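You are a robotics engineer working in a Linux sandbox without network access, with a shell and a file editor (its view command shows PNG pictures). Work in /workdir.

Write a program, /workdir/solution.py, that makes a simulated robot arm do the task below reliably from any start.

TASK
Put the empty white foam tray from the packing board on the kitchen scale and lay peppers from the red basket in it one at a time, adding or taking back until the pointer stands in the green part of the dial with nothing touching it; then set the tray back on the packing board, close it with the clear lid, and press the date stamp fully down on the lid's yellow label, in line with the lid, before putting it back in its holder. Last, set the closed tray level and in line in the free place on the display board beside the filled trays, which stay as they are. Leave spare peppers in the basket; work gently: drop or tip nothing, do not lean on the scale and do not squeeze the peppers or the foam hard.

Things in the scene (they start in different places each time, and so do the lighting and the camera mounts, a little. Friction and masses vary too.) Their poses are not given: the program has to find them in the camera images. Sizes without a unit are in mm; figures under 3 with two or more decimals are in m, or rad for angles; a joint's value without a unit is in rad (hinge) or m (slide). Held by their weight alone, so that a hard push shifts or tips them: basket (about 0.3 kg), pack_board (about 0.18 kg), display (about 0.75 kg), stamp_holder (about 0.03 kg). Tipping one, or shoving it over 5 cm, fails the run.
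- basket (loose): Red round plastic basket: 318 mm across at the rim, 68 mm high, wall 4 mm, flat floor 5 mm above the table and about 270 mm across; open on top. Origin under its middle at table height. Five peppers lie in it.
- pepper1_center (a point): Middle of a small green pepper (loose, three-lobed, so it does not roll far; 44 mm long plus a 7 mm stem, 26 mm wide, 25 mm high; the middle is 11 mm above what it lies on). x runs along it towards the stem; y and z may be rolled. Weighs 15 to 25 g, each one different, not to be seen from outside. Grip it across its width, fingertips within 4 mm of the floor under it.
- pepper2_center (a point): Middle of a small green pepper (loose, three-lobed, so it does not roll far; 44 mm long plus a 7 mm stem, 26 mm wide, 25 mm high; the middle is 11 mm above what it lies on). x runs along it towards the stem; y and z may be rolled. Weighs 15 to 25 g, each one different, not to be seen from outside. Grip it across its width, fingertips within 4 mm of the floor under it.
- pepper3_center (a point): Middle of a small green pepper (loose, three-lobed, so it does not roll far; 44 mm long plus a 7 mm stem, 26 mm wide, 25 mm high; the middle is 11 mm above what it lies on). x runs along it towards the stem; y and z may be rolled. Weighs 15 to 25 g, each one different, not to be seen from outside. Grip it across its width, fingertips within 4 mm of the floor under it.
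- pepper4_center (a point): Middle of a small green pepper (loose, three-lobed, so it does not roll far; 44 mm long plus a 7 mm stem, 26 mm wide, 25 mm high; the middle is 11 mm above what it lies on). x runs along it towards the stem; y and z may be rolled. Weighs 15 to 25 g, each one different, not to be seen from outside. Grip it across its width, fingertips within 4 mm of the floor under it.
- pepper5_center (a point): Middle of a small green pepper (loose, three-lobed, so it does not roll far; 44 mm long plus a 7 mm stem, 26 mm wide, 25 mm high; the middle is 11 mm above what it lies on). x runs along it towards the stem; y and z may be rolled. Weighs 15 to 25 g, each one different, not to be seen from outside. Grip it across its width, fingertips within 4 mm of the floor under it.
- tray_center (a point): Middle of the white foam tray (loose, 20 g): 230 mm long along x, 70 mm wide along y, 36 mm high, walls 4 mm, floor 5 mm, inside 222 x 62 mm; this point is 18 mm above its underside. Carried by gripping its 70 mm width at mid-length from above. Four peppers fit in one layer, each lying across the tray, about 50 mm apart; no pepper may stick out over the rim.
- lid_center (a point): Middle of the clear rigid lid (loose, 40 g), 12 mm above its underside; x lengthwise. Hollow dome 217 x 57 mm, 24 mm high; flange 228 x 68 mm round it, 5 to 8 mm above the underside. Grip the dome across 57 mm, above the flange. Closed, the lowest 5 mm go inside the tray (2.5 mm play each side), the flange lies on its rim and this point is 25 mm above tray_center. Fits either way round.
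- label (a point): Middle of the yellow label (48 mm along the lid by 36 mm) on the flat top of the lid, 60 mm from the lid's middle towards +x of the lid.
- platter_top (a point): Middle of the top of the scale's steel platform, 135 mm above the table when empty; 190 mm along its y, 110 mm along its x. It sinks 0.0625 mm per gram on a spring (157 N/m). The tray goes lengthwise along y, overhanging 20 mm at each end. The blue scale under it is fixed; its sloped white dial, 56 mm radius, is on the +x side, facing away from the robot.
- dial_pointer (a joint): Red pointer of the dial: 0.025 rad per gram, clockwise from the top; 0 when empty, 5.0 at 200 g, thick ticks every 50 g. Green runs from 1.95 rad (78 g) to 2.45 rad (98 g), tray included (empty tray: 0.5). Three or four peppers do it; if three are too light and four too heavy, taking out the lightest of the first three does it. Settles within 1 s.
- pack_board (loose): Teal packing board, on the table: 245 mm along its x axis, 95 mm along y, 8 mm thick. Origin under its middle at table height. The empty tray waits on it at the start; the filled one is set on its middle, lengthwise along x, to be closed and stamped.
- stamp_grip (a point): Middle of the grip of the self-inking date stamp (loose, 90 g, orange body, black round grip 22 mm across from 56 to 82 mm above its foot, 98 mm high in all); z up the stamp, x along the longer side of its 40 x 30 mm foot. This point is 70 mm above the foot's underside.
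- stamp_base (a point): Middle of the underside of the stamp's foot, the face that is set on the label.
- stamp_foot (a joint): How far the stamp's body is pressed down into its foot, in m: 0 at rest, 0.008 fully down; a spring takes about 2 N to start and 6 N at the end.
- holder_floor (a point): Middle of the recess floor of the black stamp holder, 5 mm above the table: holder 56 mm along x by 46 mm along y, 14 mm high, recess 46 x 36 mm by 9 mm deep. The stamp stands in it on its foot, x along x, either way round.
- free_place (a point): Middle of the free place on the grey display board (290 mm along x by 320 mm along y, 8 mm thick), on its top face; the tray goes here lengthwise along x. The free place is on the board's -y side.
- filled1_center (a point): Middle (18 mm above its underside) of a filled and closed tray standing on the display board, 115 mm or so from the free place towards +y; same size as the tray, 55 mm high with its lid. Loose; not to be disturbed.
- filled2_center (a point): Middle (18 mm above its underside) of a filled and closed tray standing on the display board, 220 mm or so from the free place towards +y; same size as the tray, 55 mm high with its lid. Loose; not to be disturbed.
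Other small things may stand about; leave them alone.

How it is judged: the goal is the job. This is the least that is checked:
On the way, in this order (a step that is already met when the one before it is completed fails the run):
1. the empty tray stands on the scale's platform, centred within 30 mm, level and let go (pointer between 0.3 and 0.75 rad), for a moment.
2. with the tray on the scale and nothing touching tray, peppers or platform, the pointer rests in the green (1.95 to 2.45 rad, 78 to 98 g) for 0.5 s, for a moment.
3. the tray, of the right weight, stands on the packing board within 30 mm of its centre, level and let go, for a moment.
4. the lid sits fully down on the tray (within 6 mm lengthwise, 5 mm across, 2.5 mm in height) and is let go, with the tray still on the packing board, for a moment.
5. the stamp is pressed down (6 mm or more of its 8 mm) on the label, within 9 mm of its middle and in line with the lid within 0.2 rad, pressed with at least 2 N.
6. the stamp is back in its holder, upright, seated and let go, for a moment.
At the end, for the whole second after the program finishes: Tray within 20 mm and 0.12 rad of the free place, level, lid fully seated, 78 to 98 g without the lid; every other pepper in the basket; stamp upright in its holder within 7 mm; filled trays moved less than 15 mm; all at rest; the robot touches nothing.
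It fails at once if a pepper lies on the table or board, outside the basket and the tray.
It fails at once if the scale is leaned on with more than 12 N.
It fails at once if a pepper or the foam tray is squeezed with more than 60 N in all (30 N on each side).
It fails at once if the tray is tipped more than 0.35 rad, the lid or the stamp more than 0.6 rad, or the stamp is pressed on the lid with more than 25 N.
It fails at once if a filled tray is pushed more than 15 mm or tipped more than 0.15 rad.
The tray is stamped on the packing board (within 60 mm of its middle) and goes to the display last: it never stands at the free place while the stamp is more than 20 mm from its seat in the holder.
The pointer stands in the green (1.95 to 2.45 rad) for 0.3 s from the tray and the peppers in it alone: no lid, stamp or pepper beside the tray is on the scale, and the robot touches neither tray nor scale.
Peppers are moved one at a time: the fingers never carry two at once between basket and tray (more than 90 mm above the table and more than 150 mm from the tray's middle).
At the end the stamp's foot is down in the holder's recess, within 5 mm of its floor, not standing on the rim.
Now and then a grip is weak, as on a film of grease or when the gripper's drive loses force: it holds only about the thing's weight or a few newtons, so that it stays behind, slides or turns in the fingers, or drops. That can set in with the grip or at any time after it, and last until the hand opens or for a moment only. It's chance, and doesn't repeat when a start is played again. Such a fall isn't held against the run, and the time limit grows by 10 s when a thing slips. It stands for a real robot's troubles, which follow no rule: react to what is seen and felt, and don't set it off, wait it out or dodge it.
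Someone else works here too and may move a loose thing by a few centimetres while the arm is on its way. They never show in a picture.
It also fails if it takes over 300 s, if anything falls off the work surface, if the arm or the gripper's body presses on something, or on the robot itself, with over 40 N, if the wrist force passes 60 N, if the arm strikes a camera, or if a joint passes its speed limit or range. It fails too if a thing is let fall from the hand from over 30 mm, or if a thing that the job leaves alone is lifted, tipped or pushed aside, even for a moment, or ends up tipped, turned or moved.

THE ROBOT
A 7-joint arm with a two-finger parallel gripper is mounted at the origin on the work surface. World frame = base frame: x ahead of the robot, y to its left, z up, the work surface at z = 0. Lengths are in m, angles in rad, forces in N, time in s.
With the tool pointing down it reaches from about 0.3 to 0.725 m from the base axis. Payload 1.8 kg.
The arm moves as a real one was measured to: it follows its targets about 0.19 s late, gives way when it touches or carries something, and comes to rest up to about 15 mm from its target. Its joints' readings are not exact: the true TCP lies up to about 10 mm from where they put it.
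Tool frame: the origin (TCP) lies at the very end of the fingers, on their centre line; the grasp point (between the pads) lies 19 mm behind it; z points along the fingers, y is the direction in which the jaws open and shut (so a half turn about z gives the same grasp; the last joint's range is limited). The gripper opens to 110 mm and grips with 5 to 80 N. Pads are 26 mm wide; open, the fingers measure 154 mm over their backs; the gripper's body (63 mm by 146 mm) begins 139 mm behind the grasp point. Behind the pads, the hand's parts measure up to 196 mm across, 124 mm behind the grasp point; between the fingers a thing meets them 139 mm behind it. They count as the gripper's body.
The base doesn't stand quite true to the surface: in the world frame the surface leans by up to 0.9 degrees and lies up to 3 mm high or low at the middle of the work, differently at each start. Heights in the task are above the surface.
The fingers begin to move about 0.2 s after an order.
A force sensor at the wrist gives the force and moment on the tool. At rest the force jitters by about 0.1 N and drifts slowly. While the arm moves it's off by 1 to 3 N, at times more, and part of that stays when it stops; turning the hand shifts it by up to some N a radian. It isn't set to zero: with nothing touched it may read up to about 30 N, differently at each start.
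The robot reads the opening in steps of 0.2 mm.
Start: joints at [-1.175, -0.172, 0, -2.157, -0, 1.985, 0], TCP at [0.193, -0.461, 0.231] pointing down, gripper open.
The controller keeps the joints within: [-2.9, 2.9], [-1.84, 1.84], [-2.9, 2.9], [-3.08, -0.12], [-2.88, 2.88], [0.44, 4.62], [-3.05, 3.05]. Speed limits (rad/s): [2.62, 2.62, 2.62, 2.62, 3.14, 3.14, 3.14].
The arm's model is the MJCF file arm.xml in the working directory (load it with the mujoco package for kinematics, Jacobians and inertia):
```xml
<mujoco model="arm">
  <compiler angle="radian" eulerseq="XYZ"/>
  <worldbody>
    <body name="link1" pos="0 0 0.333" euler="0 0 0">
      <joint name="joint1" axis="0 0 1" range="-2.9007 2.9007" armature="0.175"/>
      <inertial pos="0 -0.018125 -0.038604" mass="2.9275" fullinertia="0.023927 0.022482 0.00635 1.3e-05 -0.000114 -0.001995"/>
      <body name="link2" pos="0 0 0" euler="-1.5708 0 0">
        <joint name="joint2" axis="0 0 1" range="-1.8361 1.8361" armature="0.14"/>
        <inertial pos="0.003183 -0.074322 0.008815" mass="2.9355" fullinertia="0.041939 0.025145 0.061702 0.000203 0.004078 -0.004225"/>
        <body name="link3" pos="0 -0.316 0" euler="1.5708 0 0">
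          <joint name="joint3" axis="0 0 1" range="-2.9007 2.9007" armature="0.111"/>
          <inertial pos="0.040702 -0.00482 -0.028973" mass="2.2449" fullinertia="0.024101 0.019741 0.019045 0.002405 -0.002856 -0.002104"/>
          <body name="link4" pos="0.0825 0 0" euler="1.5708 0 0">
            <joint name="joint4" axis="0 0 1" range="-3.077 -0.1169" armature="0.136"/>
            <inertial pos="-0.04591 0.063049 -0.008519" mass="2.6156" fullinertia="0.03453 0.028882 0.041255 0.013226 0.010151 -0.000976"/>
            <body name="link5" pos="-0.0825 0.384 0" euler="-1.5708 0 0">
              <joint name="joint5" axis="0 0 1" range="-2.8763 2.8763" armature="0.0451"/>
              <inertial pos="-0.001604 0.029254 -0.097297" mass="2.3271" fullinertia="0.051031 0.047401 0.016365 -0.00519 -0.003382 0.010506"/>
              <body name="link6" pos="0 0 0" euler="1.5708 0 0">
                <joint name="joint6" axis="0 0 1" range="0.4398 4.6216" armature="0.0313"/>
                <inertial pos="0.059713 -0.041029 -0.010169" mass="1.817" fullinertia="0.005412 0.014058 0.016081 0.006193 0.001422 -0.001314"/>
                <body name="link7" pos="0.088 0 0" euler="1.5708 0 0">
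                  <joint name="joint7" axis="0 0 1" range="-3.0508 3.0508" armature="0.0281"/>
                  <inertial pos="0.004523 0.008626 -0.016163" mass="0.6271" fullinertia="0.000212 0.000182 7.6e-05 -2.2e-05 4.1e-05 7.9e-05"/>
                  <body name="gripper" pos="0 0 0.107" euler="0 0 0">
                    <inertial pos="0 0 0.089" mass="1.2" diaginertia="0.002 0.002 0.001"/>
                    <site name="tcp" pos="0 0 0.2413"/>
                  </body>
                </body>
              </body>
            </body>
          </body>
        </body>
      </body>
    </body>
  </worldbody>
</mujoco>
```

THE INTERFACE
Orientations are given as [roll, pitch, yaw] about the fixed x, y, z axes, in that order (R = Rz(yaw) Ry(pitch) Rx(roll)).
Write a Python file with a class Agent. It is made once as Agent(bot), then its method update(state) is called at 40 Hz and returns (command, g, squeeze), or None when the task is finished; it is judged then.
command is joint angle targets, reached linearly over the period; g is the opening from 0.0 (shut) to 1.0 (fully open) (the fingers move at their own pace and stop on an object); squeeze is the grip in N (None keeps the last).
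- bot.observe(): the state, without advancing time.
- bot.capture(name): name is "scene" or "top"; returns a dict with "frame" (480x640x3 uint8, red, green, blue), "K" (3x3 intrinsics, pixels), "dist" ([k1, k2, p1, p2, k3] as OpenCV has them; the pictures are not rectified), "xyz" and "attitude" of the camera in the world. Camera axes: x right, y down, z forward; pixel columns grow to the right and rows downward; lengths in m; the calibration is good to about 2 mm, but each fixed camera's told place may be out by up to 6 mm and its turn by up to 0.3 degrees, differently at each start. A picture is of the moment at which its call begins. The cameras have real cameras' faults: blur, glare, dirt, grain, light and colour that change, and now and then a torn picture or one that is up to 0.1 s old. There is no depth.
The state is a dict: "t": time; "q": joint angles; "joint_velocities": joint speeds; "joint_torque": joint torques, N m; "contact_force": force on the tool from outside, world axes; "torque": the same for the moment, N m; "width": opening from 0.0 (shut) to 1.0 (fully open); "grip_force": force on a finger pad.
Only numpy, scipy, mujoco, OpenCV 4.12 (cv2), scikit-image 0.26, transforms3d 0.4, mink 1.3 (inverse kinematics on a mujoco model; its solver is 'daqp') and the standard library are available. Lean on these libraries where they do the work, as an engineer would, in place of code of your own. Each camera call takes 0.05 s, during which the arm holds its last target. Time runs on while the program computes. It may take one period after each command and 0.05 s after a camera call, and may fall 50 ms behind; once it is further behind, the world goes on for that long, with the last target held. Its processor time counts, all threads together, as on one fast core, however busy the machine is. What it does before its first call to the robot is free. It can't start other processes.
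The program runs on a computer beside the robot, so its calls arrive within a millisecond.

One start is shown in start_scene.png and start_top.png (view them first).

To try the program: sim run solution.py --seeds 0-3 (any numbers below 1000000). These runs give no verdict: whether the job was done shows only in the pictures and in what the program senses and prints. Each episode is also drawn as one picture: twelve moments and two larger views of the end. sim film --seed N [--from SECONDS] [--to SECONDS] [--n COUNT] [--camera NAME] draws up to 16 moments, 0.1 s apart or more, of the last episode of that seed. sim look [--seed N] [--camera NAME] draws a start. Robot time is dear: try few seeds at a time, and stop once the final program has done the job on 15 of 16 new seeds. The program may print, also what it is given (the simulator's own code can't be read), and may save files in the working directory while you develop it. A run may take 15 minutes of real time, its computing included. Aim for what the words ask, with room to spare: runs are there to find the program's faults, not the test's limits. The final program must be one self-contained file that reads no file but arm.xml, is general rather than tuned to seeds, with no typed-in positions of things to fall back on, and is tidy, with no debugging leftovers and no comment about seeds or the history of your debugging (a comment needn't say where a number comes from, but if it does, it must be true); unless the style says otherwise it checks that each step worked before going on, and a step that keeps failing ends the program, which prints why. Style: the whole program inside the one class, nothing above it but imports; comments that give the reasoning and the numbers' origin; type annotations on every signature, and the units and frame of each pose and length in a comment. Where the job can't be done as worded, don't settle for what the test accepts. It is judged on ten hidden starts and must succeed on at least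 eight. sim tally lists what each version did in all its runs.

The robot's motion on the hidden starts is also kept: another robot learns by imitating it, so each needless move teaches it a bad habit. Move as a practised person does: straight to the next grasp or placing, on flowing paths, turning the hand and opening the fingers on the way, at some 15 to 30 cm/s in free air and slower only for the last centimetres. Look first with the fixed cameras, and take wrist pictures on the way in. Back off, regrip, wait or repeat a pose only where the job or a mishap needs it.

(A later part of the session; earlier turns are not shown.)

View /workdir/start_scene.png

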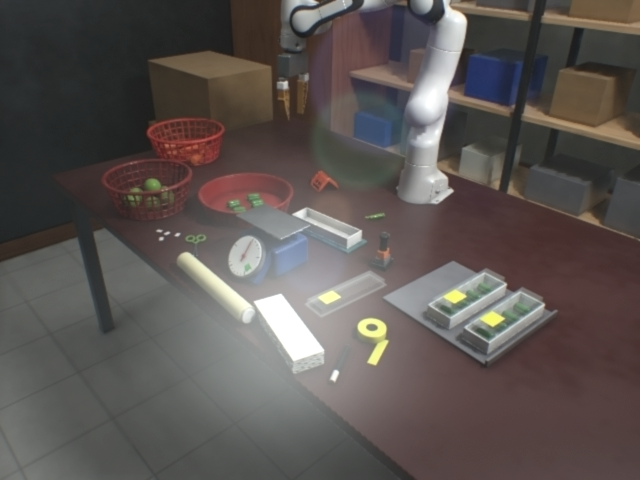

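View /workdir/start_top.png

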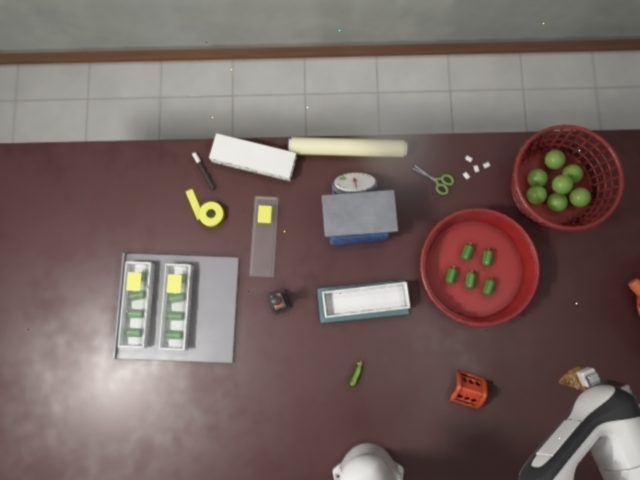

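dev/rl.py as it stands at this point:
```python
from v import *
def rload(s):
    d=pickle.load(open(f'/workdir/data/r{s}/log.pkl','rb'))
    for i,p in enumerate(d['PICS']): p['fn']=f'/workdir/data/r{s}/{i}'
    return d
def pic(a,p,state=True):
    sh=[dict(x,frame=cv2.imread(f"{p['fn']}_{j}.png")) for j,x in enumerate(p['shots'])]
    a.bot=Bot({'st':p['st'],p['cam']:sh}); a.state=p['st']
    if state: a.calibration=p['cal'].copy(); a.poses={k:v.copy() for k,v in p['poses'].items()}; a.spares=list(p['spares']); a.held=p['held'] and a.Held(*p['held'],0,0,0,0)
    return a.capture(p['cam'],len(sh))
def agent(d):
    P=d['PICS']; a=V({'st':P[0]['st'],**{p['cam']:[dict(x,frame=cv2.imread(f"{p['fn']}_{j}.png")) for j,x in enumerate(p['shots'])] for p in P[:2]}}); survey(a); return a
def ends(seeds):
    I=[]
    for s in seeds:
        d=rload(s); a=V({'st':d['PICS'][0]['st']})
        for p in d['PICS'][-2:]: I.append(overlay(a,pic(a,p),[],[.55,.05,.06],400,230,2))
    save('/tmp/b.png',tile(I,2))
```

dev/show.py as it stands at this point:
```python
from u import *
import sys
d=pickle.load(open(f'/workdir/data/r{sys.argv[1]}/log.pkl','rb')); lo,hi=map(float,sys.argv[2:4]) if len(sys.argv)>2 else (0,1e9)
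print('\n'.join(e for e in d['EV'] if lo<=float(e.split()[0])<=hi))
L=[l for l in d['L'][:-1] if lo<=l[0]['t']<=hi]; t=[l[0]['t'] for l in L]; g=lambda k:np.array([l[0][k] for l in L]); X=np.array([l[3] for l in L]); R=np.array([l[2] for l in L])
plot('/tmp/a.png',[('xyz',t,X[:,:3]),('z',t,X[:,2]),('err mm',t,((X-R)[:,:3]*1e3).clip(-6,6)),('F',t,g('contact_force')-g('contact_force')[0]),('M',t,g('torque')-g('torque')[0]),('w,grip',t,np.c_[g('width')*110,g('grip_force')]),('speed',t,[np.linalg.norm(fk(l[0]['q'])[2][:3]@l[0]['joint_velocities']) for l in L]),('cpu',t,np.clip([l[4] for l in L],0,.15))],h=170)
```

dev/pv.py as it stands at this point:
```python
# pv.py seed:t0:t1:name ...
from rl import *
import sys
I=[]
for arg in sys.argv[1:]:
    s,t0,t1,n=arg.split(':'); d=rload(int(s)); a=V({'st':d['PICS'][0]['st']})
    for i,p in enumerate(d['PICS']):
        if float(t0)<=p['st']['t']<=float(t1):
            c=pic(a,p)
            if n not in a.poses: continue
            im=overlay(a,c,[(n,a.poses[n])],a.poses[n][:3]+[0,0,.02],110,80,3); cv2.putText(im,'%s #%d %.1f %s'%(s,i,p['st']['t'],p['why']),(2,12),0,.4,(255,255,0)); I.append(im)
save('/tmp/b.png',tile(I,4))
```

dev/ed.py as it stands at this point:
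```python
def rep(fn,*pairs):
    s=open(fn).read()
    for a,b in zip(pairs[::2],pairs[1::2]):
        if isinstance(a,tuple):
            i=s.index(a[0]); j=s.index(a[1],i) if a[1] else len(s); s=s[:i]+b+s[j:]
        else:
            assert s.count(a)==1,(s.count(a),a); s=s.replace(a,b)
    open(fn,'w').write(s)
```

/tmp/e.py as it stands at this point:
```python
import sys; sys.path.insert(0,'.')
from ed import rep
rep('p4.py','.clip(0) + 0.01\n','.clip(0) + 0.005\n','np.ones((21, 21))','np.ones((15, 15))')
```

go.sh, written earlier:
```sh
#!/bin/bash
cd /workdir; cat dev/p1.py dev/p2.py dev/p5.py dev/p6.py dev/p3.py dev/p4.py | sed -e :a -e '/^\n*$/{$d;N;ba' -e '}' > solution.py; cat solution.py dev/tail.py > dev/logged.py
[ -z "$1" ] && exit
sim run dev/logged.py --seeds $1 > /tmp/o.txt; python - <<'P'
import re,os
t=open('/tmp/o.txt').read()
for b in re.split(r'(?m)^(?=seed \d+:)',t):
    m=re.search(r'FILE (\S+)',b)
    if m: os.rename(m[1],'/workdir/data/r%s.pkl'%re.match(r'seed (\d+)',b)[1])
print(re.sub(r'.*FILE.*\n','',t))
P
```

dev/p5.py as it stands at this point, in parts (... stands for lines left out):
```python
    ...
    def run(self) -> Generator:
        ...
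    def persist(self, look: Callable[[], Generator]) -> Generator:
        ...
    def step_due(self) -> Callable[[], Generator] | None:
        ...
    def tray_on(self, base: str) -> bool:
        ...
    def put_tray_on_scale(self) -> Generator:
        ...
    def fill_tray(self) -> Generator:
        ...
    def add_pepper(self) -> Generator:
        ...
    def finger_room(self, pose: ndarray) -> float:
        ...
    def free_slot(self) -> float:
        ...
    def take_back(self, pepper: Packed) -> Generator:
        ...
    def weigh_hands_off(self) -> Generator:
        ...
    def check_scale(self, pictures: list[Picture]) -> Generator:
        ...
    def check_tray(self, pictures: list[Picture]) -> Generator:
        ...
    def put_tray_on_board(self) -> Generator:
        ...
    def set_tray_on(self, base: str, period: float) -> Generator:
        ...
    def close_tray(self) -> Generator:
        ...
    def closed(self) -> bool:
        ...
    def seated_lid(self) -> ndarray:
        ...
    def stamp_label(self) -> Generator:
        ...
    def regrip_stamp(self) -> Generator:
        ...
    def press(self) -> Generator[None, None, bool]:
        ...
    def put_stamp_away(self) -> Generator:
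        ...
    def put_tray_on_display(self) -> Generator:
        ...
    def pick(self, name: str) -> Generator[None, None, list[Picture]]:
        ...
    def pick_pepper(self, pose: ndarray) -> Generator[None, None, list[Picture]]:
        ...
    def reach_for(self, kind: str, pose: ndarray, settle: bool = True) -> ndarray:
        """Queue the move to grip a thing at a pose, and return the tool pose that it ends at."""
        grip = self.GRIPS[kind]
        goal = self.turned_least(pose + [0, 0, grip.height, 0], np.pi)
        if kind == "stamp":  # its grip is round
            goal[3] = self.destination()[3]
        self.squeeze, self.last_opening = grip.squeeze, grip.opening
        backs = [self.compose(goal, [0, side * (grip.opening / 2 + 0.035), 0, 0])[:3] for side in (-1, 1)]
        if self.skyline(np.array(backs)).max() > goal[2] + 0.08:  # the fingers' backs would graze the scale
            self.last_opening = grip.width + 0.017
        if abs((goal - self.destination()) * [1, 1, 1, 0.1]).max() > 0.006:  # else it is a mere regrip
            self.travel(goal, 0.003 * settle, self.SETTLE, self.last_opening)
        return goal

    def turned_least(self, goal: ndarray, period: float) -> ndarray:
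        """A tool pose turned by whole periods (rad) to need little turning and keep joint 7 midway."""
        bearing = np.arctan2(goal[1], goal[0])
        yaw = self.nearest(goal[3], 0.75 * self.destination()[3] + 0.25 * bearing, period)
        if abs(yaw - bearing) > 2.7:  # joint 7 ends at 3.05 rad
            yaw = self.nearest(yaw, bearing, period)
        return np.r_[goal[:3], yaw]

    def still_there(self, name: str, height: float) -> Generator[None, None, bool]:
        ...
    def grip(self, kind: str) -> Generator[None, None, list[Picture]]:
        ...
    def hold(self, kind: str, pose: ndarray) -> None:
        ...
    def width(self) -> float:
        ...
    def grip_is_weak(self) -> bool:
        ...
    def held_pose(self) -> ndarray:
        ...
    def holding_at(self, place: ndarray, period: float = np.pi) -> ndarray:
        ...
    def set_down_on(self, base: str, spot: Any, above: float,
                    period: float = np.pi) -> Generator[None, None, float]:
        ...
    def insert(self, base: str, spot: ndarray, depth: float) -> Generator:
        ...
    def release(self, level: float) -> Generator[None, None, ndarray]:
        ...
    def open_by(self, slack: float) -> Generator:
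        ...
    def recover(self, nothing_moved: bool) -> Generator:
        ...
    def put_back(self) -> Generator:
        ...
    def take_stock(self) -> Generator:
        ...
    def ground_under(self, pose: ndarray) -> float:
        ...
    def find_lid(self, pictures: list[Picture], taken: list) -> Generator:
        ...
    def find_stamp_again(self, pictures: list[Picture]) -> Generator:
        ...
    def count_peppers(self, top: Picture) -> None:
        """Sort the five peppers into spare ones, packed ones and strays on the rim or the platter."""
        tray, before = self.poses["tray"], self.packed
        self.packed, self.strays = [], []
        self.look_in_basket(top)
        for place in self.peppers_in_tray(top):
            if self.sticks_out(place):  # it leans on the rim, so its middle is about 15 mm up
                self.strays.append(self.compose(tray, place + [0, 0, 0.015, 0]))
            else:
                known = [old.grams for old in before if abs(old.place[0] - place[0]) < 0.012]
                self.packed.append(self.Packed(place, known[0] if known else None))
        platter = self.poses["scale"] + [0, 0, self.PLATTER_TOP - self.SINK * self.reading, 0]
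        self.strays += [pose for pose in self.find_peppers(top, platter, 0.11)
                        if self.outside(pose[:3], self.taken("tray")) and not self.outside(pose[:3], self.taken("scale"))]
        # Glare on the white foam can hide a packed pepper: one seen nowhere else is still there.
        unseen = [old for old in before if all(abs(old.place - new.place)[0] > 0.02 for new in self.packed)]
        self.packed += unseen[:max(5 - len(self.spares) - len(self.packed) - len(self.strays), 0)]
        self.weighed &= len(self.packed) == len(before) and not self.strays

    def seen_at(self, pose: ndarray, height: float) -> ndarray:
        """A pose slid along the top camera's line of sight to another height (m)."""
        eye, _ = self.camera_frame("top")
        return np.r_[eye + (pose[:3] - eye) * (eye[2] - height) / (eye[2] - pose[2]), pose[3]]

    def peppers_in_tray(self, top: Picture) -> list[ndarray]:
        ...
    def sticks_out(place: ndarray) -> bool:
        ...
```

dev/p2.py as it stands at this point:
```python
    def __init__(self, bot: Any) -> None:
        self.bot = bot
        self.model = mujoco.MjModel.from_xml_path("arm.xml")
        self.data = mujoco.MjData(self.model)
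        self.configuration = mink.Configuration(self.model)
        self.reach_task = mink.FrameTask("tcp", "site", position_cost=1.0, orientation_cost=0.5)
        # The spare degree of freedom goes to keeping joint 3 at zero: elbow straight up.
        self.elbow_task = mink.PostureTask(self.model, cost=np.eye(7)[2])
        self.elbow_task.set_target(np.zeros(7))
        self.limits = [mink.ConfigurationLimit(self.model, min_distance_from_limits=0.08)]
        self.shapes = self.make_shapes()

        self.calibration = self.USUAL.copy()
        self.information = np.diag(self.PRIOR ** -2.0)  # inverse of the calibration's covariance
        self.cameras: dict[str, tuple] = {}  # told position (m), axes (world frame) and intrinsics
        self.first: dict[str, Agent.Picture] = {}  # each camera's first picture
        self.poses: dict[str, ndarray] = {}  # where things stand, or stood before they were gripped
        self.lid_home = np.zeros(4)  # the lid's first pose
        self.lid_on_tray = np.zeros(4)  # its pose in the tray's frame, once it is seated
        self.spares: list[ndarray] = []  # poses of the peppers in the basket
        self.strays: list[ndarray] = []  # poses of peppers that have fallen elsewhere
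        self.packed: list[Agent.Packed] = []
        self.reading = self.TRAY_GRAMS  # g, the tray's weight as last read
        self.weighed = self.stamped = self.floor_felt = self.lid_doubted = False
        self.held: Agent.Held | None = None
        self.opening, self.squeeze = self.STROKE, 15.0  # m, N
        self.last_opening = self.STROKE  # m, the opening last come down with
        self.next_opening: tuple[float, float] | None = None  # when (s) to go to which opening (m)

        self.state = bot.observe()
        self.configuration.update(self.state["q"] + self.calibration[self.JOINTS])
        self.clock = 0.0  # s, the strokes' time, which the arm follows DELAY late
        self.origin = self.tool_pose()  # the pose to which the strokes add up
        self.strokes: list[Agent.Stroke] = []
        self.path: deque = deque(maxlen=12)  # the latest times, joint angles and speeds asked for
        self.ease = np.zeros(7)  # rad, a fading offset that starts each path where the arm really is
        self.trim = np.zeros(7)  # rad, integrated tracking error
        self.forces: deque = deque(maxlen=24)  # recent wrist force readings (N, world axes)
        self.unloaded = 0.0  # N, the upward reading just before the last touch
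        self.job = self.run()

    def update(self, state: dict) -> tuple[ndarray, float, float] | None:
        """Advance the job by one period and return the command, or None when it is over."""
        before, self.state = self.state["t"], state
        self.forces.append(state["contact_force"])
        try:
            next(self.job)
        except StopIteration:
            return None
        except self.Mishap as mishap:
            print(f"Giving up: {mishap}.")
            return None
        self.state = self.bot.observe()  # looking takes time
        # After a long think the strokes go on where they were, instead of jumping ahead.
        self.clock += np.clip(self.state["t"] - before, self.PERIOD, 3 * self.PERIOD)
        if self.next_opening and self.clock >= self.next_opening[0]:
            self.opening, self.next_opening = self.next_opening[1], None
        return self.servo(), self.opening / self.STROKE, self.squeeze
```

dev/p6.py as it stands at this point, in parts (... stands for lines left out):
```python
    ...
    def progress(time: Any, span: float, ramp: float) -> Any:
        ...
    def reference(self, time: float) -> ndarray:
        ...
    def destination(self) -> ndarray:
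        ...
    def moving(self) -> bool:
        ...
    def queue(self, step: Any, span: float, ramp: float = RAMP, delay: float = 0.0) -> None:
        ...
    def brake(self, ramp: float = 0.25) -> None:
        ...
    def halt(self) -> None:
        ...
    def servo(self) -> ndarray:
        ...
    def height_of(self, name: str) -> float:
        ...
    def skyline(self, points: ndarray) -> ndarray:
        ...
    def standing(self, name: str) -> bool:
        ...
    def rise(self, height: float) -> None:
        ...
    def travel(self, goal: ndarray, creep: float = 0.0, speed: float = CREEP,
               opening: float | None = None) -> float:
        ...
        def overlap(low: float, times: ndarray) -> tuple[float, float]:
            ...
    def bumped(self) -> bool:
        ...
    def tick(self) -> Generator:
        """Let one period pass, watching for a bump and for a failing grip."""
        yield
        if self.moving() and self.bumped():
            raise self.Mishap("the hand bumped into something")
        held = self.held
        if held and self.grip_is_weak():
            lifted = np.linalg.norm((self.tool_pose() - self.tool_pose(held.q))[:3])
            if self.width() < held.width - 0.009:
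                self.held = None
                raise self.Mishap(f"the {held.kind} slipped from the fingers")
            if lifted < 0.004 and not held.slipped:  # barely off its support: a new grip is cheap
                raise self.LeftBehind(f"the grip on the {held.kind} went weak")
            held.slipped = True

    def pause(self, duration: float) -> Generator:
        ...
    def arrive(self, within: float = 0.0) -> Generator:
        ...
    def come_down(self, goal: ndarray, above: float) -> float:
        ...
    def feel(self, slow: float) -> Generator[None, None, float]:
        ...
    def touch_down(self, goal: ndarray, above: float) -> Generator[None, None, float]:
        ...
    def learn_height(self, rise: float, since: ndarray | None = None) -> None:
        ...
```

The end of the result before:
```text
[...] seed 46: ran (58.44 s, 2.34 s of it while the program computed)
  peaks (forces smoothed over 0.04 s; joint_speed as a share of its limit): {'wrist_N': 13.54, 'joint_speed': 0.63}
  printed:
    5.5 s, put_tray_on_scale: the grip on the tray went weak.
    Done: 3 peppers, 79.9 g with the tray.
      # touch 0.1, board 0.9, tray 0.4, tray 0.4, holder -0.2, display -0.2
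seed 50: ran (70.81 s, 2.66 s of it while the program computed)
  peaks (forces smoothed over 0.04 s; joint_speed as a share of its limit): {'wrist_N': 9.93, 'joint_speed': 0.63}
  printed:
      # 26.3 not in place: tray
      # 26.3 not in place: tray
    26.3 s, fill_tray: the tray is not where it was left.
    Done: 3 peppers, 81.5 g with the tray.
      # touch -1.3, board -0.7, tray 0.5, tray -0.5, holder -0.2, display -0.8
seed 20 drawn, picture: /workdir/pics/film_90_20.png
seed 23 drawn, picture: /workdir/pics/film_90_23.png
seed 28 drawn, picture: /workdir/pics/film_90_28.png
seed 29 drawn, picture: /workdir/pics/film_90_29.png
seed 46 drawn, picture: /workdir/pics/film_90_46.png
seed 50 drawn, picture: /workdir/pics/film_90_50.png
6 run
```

```bash
cd /workdir/dev && export OMP_NUM_THREADS=1 && cat > /tmp/t.py <<'E'
import sys; sys.path.insert(0,'.')
from rl import *
S=[16,17,18,19,20,23,28,29,46,50]
for s in S:
    d=rload(s); print(s,' '.join(('| t' if 'top' in e else 's')+'%s±%s'%tuple(e.split('[')[1].strip(' ]').split()) for e in d['EV'] if 'dial' in e))
E
python /tmp/t.py; python show.py 50 25 30 | grep tray; python pv.py 50:26:27:tray 50:20:22:tray 28:40:48:tray 20:56:70:tray; python show.py 28 >/dev/null
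```

View /tmp/b.png

View /tmp/a.png

```text
16 | t20.37±0.46 s19.71±0.25 | t42.89±0.7 s43.13±0.21 | t0.±inf s63.8±0.2 s87.08±0.29 s87.08±0.29
17 | t20.06±0.28 s20.1±0.17 | t38.95±0.43 s38.67±0.17 | t62.56±0.74 s60.55±0.2 s84.26±0.26 s84.26±0.26
18 | t19.53±0.2 s19.98±0.23 | t42.12±0.55 s42.45±0.2 | t0.±inf s62.42±0.19 s84.68±0.27 s84.68±0.27
19 | t19.57±0.36 s19.99±0.17 | t34.85±0.51 s35.04±0.15 | t58.19±0.75 s57.72±0.14 s78.13±0.13 s78.13±0.13 | t76.02±0.94 s78.15±0.13 s96.6±0.18 s96.6±0.18
20 | t20.15±0.4 s19.72±0.22 | t40.7±0.63 s40.71±0.2 | t59.15±0.68 s59.03±0.19 s75.78±0.26 s75.78±0.26 | t74.17±0.91 s75.82±0.26 s95.5±0.38 s95.5±0.38
23 | t19.76±0.22 s20.16±0.15 | t42.07±0.35 s42.36±0.14 | t64.08±0.55 s61.93±0.13 s78.22±0.14 s78.22±0.14 | t78.58±0.59 s78.28±0.14 s97.99±0.16 s97.99±0.16 | t81.11±0.54 s81.87±0.14
28 | t20.±0.27 s0.±inf | t42.12±0.43 s0.±inf | t59.8±0.56 s0.±inf s0.±inf | t82.4±0.65 s0.±inf
29 | t19.92±0.38 s0.±inf | t46.05±0.72 s0.±inf | t64.24±0.61 s0.±inf s79.39±0.16 s79.39±0.16
46 | t20.39±0.36 s20.06±0.21 | t37.41±0.59 s36.61±0.19 | t0.±inf s60.99±0.19 s79.89±0.29 s79.89±0.29
50 | t20.56±0.38 s20.13±0.21 | t39.12±0.58 s39.15±0.21 | t63.72±0.7 s62.8±0.21 s62.65±0.21 s62.65±0.21 | t0.±inf s62.7±0.21 s81.55±0.28 s81.55±0.28
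26.3 in_place tray False
26.3 in_place tray False
26.3 fit tray top+scene [ -5.7   22.46  -0.   -26.38] 0.75
26.3 fit tray top+scene [-0.35 -0.05 -0.06 -0.03] 0.4
28.8 in_place tray True
28.8 fit tray top+scene [ 0.01  0.04 -0.   -0.82] 0.73
28.8 fit tray top+scene [-0.    0.   -0.01 -0.02] 0.73
```

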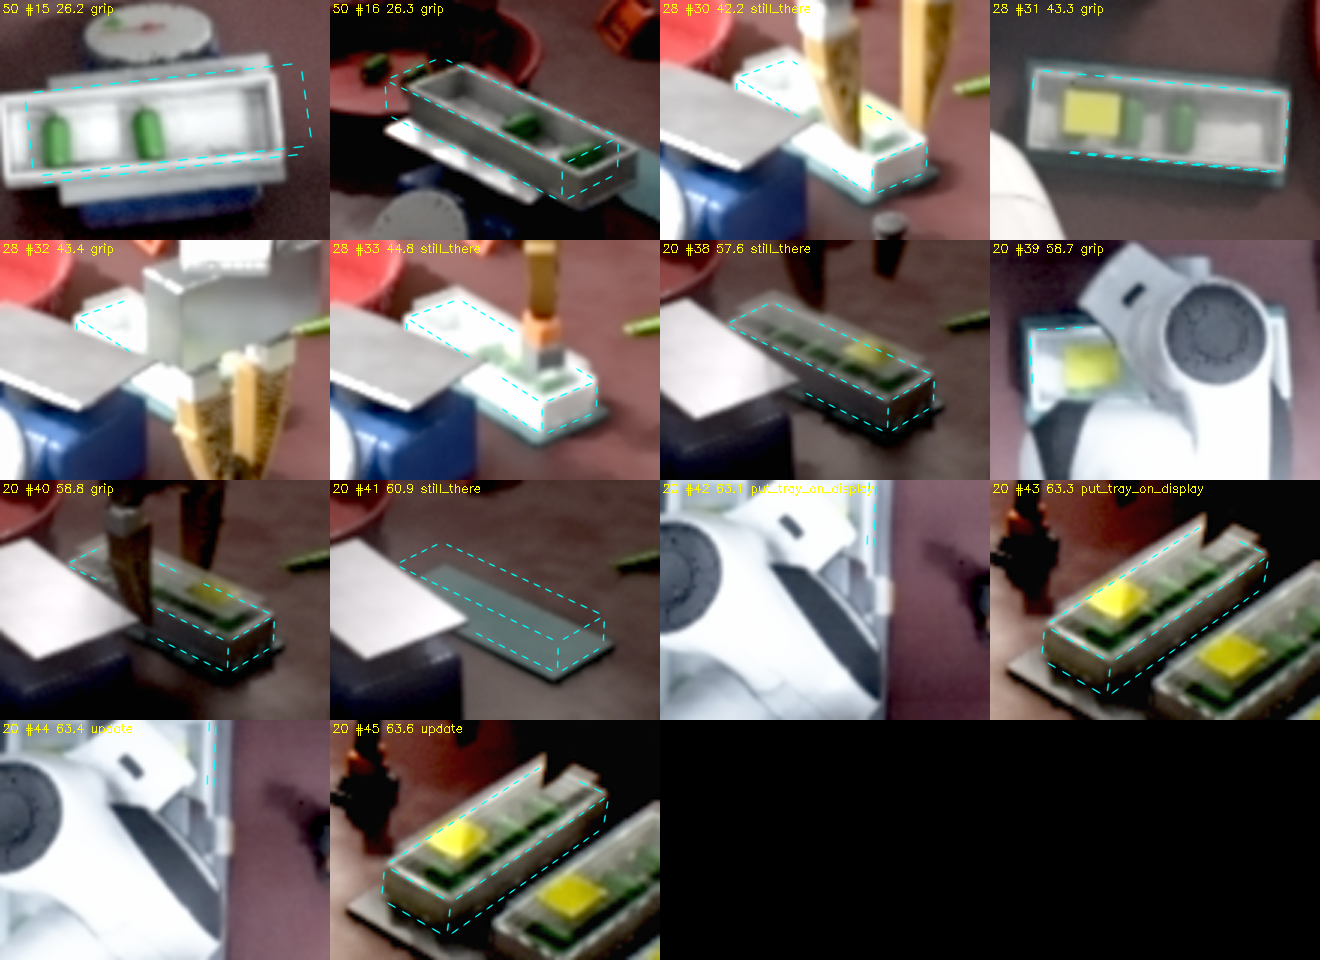

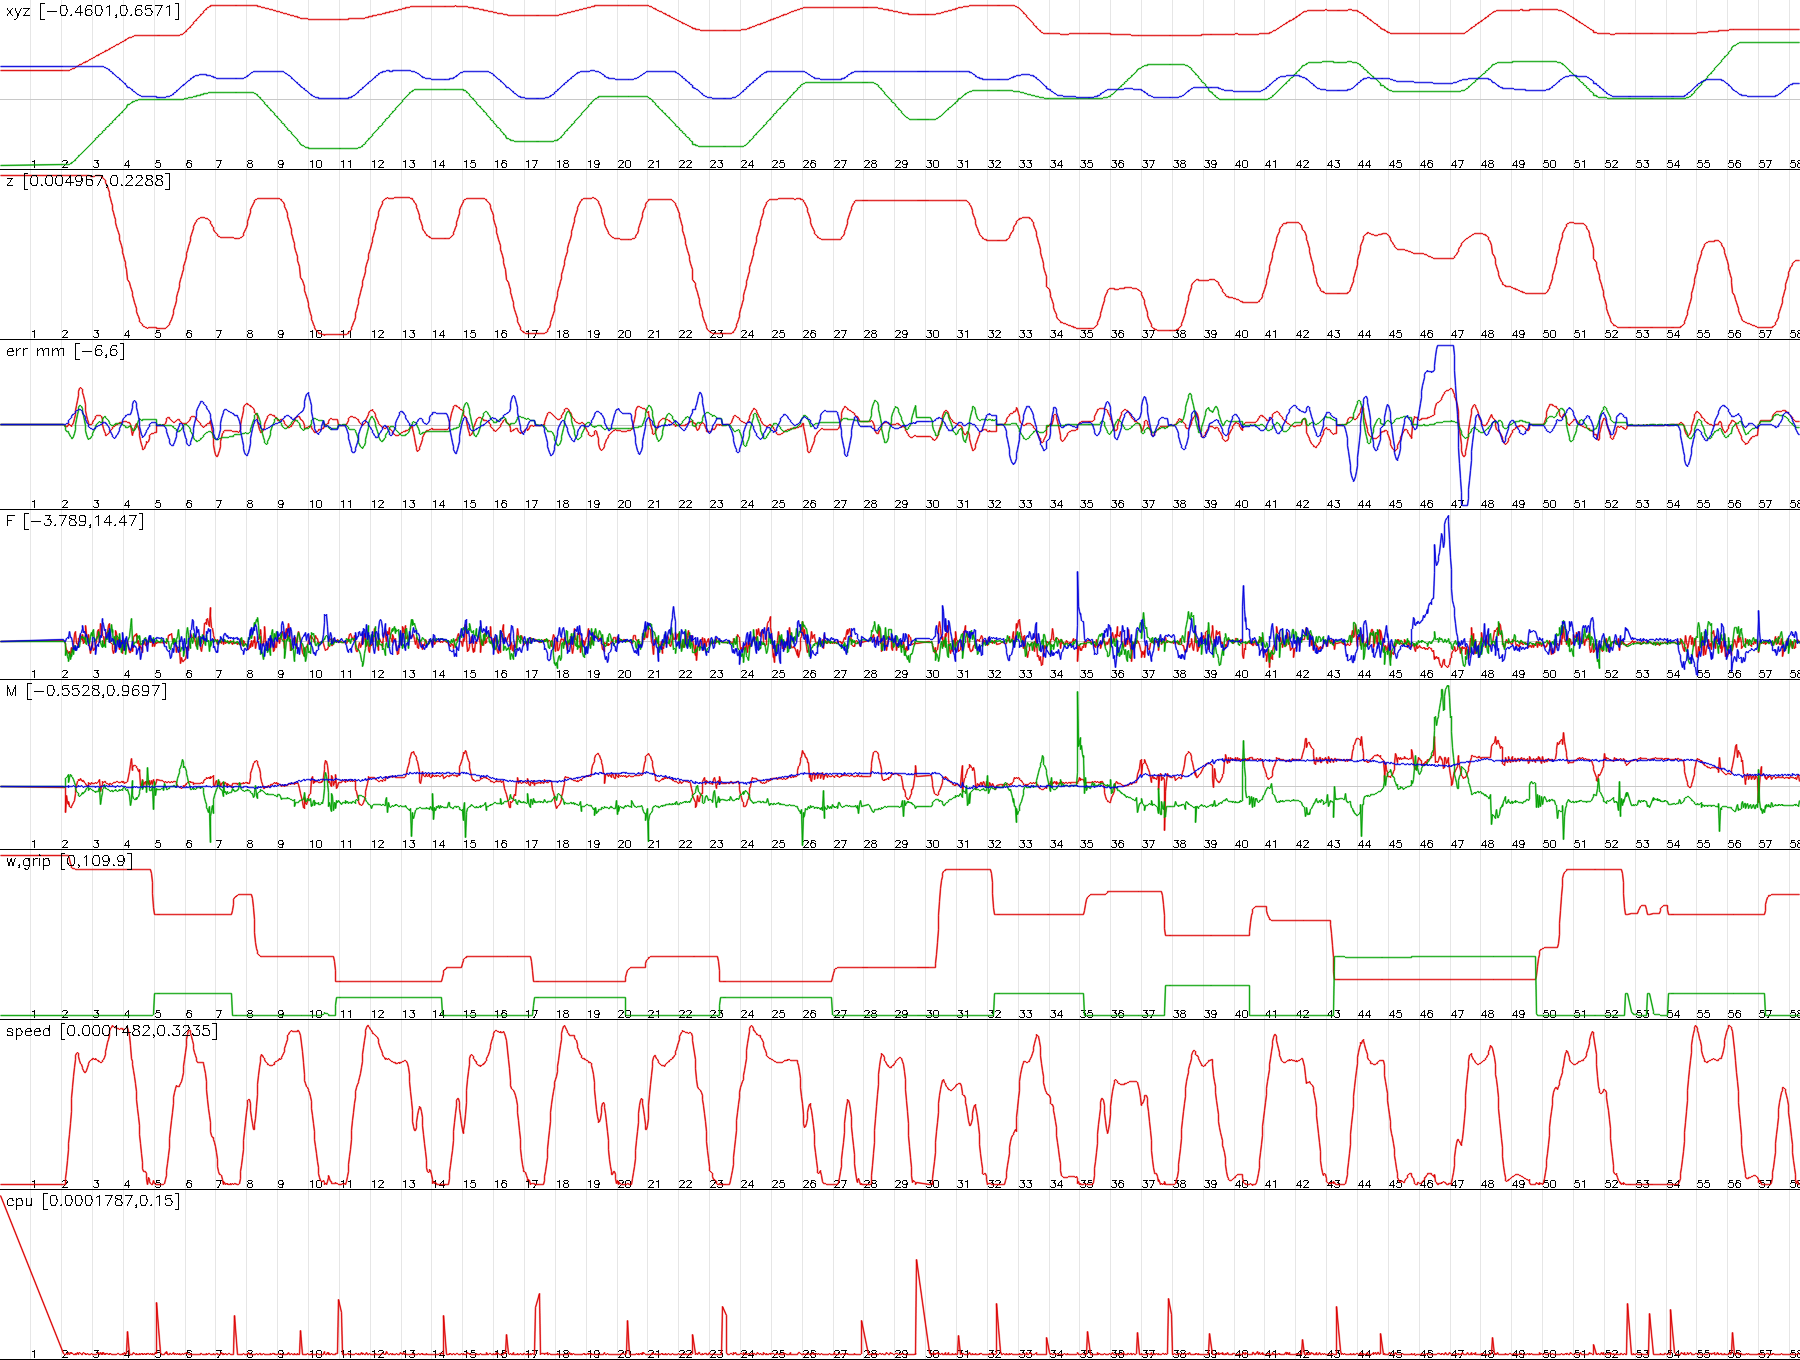

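```bash
cd /workdir/dev && export OMP_NUM_THREADS=1 && python show.py 50 9 27; python pv.py 50:9:27:tray; cd ..; sim film --seed 50 --from 19 --to 24 --n 16 --camera scene
```

View /tmp/b.png

View /tmp/a.png

```text
9.7 in_place basket True
10.6 TOUCH -1.27
11.0 fit hand top+scene [-0.05  0.02 -0.02 -0.  ] 0.67
11.2 GRIP pepper 22.7 12.0 [ 1.38  0.   -1.18] -2.41
11.2 dial top [20.56  0.38]
11.2 dial scene [20.13  0.21]
11.2 in_place tray True
11.2 fit tray top+scene [-0.19  0.49 -0.    0.2 ] 0.75
16.2 in_place basket True
17.1 fit hand top+scene [-0.04  0.04 -0.04  0.01] 0.63
17.2 GRIP pepper 22.7 11.99 [-0.49  0.   -1.76] -2.63
17.2 dial top [39.12  0.58]
17.2 dial scene [39.15  0.21]
17.2 in_place tray True
17.2 fit tray top+scene [-0.25 -0.34 -0.    3.68] 0.71
17.2 in_place board True
17.2 fit board top+scene [ 0.88 -0.74  0.    2.6 ] 0.95
17.2 fit board top+scene [ 0.15 -0.12  0.01  0.02] 0.94
25.3 in_place basket True
26.2 fit hand top+scene [ 0.    0.   -0.04 -0.  ] 0.61
26.3 GRIP pepper 22.7 12.0 [-0.29  0.   -2.01] 0.22
26.3 dial top [63.72  0.7 ]
26.3 dial scene [62.8   0.21]
26.3 in_place tray False
26.3 in_place tray False
26.3 fit tray top+scene [ -5.7   22.46  -0.   -26.38] 0.75
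26.3 fit tray top+scene [-0.35 -0.05 -0.06 -0.03] 0.4
picture: /workdir/pics/part_1_50.png
```

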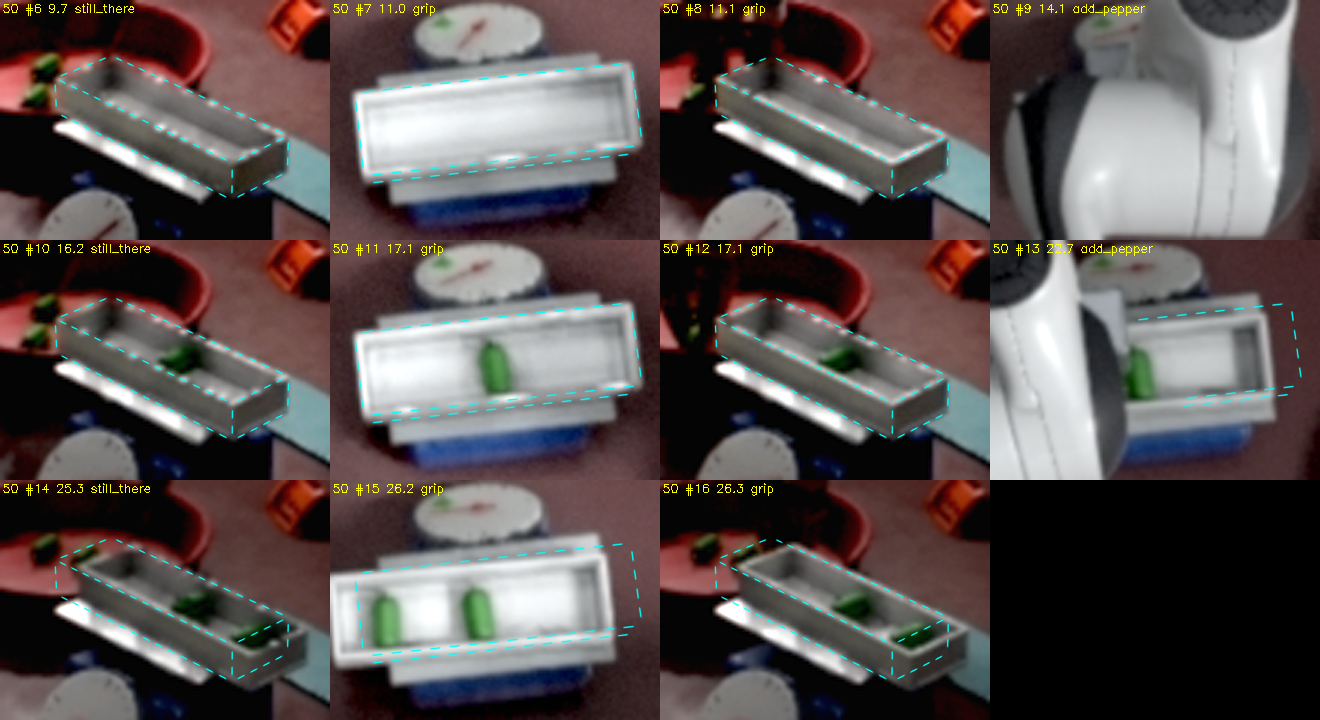

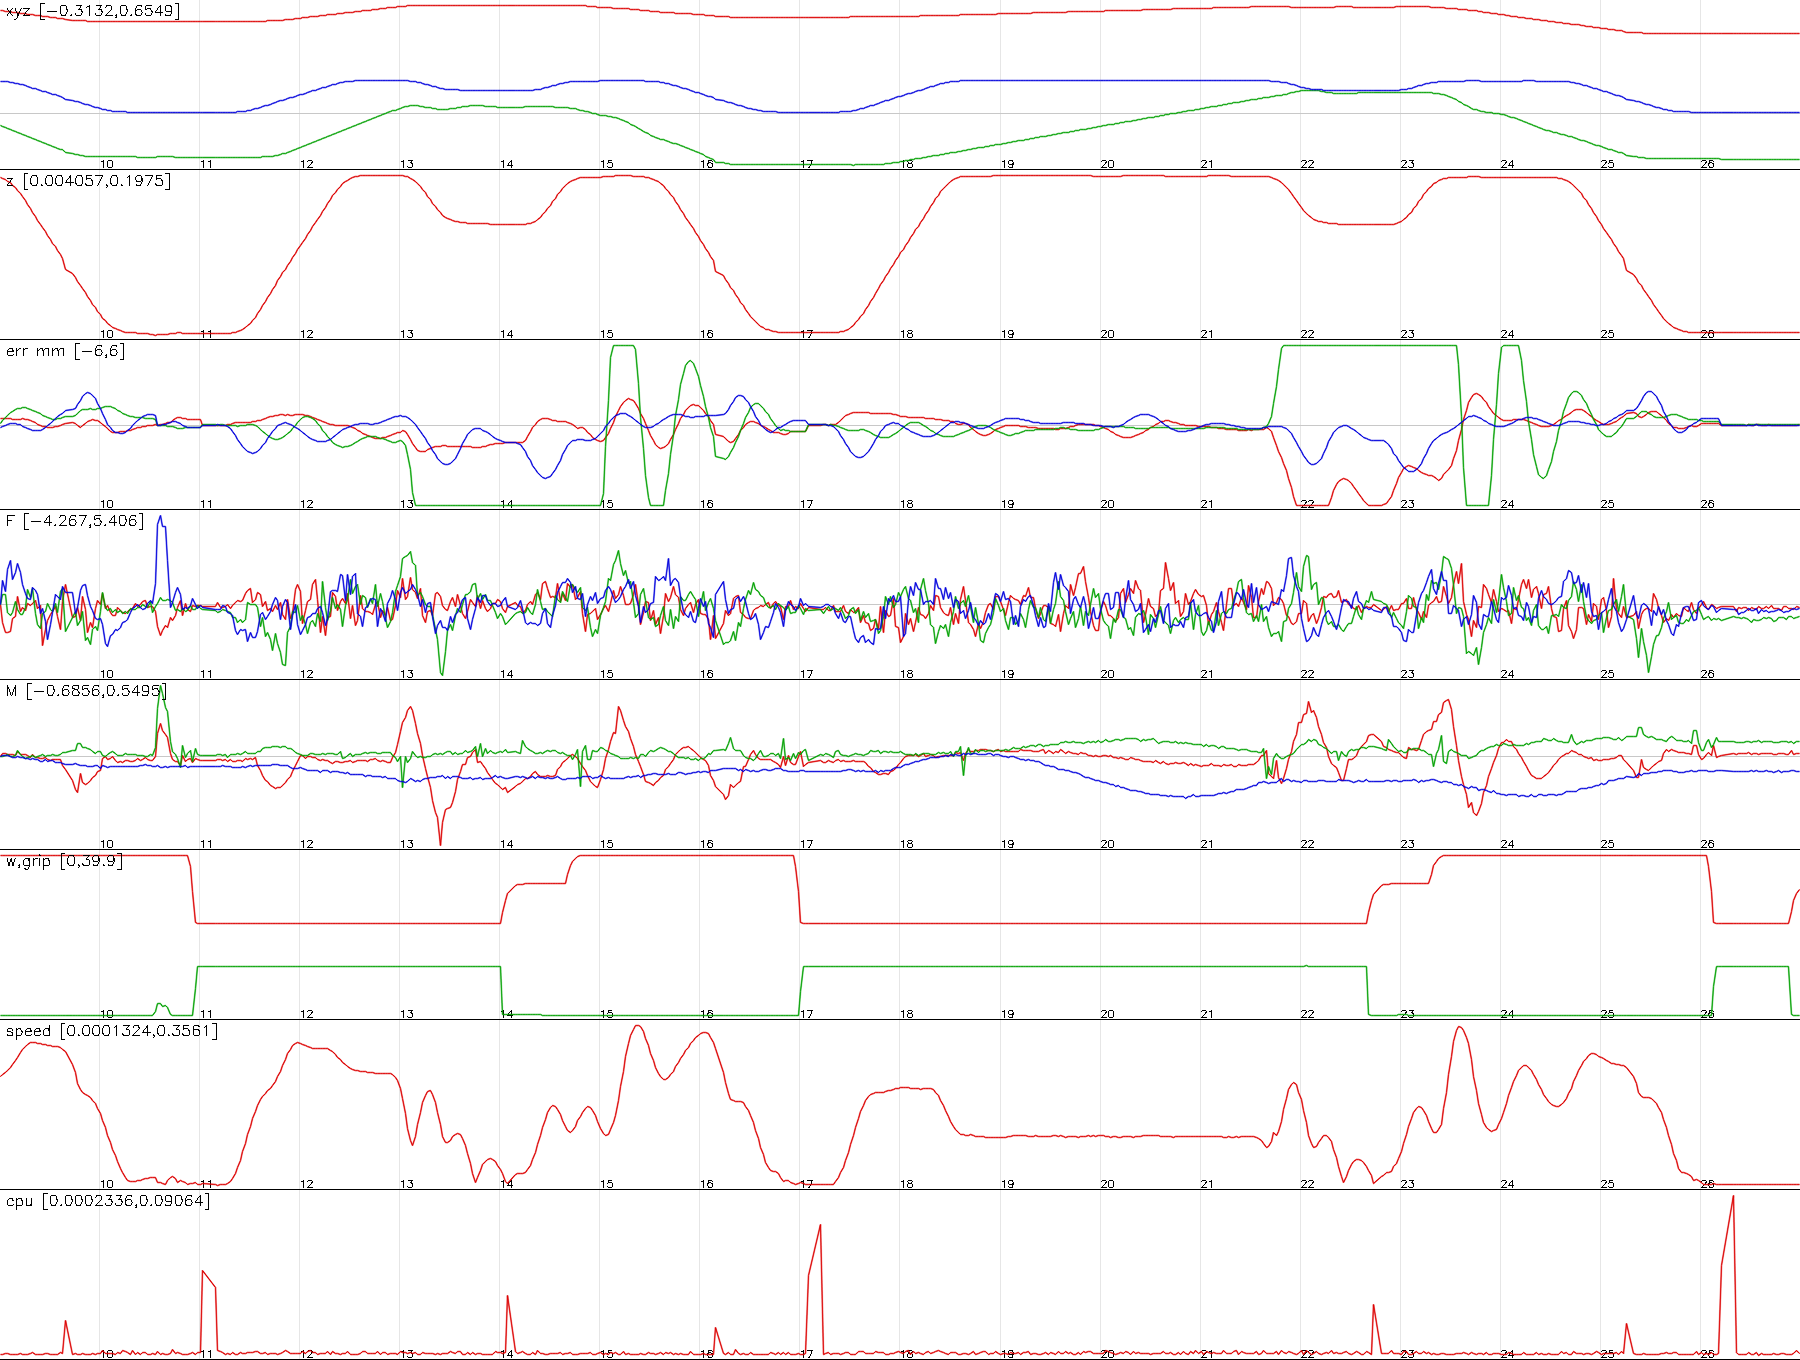

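```bash
cd /workdir/dev && export OMP_NUM_THREADS=1 && cat > /tmp/e.py <<'E'
import sys; sys.path.insert(0,'.')
from ed import rep
rep('p5.py','''            goal[3] = self.destination()[3]
''','''            goal[3] = self.destination()[3]
        elif kind == "pepper":  # the way round that leaves joint 7 midway over the tray
            goal[3] = self.nearest(goal[3], self.poses["scale"][3])
''','0.75 * self.destination()[3] + 0.25 * bearing','(2 * self.destination()[3] + bearing) / 3',
('        platter = self.poses["scale"] + [0, 0, self.PLATTER','        # Glare on the white'),'''        if self.dropped_at is not None:
            self.strays += self.fallen_peppers(top)[:max(5 - len(self.spares + self.packed + self.strays), 0)]
''','len(self.spares) - len(self.packed) - len(self.strays)','len(self.spares + self.packed + self.strays)',
'''    def seen_at(''','''    def fallen_peppers(self, top: Picture) -> list[ndarray]:
        """The poses of peppers on the platter, the board or the table, near where a thing was dropped."""
        around, fallen = self.dropped_at * [1, 1, 0, 0], []
        known = self.spares + self.strays + [self.compose(self.poses["tray"], old.place) for old in self.packed]
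        known += self.find_peppers(self.first["top"], around, 0.2)  # green things that were always there
        for pose in self.find_peppers(top, around, 0.2):
            if all(self.apart(pose, self.seen_at(other, 0)) > 0.022 for other in known):
                high = self.seen_at(pose, self.PLATTER_TOP - self.SINK * self.reading)
                low = self.seen_at(pose, self.ground_under(pose))
                fallen.append(low if self.outside(high[:3], self.taken("scale")) else high)
        return [pose for pose in fallen if self.allowed(pose[:3], self.taken("display", "lid"))]

    def seen_at(''')
rep('p2.py','''        self.packed: list''','''        self.dropped_at: ndarray | None = None  # the tool pose at which a thing last fell
        self.packed: list''')
rep('p6.py',('        if held and self.grip_is_weak():','            if lifted < 0.004'),'''        if held and self.width() < held.width - 0.009:
            self.held, self.dropped_at = None, self.tool_pose()
            raise self.Mishap(f"the {held.kind} slipped from the fingers")
        if held and self.grip_is_weak():
            lifted = np.linalg.norm((self.tool_pose() - self.tool_pose(held.q))[:3])
''')
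E
python /tmp/e.py; cat > inj.py <<'E'

_L = Agent
class Agent(_L):
    # (kind, nth hold, mode, trigger)
    def hold(s, kind, pose):
        super().hold(kind, pose); s.n = getattr(s, 'n', Counter()); s.n[kind] += 1
        s.f = FAULTS.get((kind, s.n[kind])); s.on = False; s.t0 = s.state['t']
        if s.f and s.f[0] == 'off': s.held.offset[:2] += s.f[1]; print('  INJECT', kind, s.f); s.f = None
    def update(s, st):
        r = super().update(st); f = getattr(s, 'f', None)
        if r is None or not f: return r
        if not s.on and s.held:
            p = s.tool_pose(); up = np.linalg.norm((p - s.tool_pose(s.held.q))[:3]); left = np.linalg.norm((p - s.destination())[:3])
            if (up > f[1] > 0) or (f[1] < 0 and up > .08 and left < -f[1]): s.on = st['t']; print('  INJECT %.1f' % st['t'], s.held.kind, f)
        if s.on:
            if f[0] == 'weak':
                if r[1] > 0: s.f = None
                return r[0], r[1], 5.0
            if st['t'] > s.on + .3: s.f = None
            elif s.held: return r[0], (s.held.width + .012) / .11, r[2]
        return r
E
cat > gi.sh <<'E'
#!/bin/bash
cp tail.py /tmp/tail0.py; echo "FAULTS=$2" >> tail.py; cat inj.py >> tail.py; ./go.sh $1; cp /tmp/tail0.py tail.py
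E
chmod +x gi.sh
./gi.sh 50 "{('pepper',1):('drop',.003),('pepper',3):('drop',-.05),('lid',1):('off',(.004,0)),('stamp',1):('weak',.03),('tray',3):('weak',.03)}"
./gi.sh 22 "{('tray',1):('drop',.001),('pepper',2):('weak',.02),('tray',2):('drop',-.05),('lid',1):('drop',-.045),('stamp',1):('drop',-.035)}"
```

```text
unused {'Grip', 'CREEP'}
seed 50: ran (74.68 s, 2.38 s of it while the program computed)
  peaks (forces smoothed over 0.04 s; joint_speed as a share of its limit): {'wrist_N': 10.32, 'joint_speed': 0.64}
  printed:
      INJECT 11.2 pepper ('drop', 0.003)
      # 11.4 weak pepper
    11.8 s, fill_tray: the pepper slipped from the fingers.
      INJECT 25.2 pepper ('drop', -0.05)
      # 25.4 weak pepper
      INJECT lid ('off', (0.004, 0))
      INJECT 49.6 stamp ('weak', 0.03)
      # 49.6 weak stamp
      INJECT 67.1 tray ('weak', 0.03)
      # 67.1 weak tray
    Done: 3 peppers, 81.5 g with the tray.
      # touch -0.4, board -0.7, tray 2.8, 2.9, 0.3, tray -0.2, holder 8.4, 8.6, 8.4, 8.6, -0.5, display -0.7
seed 50 drawn, picture: /workdir/pics/film_91_50.png
1 run

unused {'CREEP', 'Grip'}
seed 22: ran (73.91 s, 2.91 s of it while the program computed)
  peaks (forces smoothed over 0.04 s; joint_speed as a share of its limit): {'wrist_N': 15.55, 'joint_speed': 0.63}
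  printed:
      INJECT 5.5 tray ('drop', 0.001)
      # 5.7 weak tray
    6.1 s, put_tray_on_scale: the tray slipped from the fingers.
      INJECT 11.8 tray ('drop', -0.05)
      # 12.1 weak tray
      INJECT 22.7 pepper ('weak', 0.02)
      # 22.7 weak pepper
      INJECT 42.5 lid ('drop', -0.045)
      # 42.7 weak lid
    43.1 s, close_tray: the lid has slipped in the fingers.
      INJECT 58.4 stamp ('drop', -0.035)
      # 58.7 weak stamp
    Done: 3 peppers, 82.7 g with the tray.
      # touch -0.4, board -0.4, tray 4.2, tray -0.4, tray 4.3, holder -0.1, display 0.5
seed 22 drawn, picture: /workdir/pics/film_92_22.png
1 run
```

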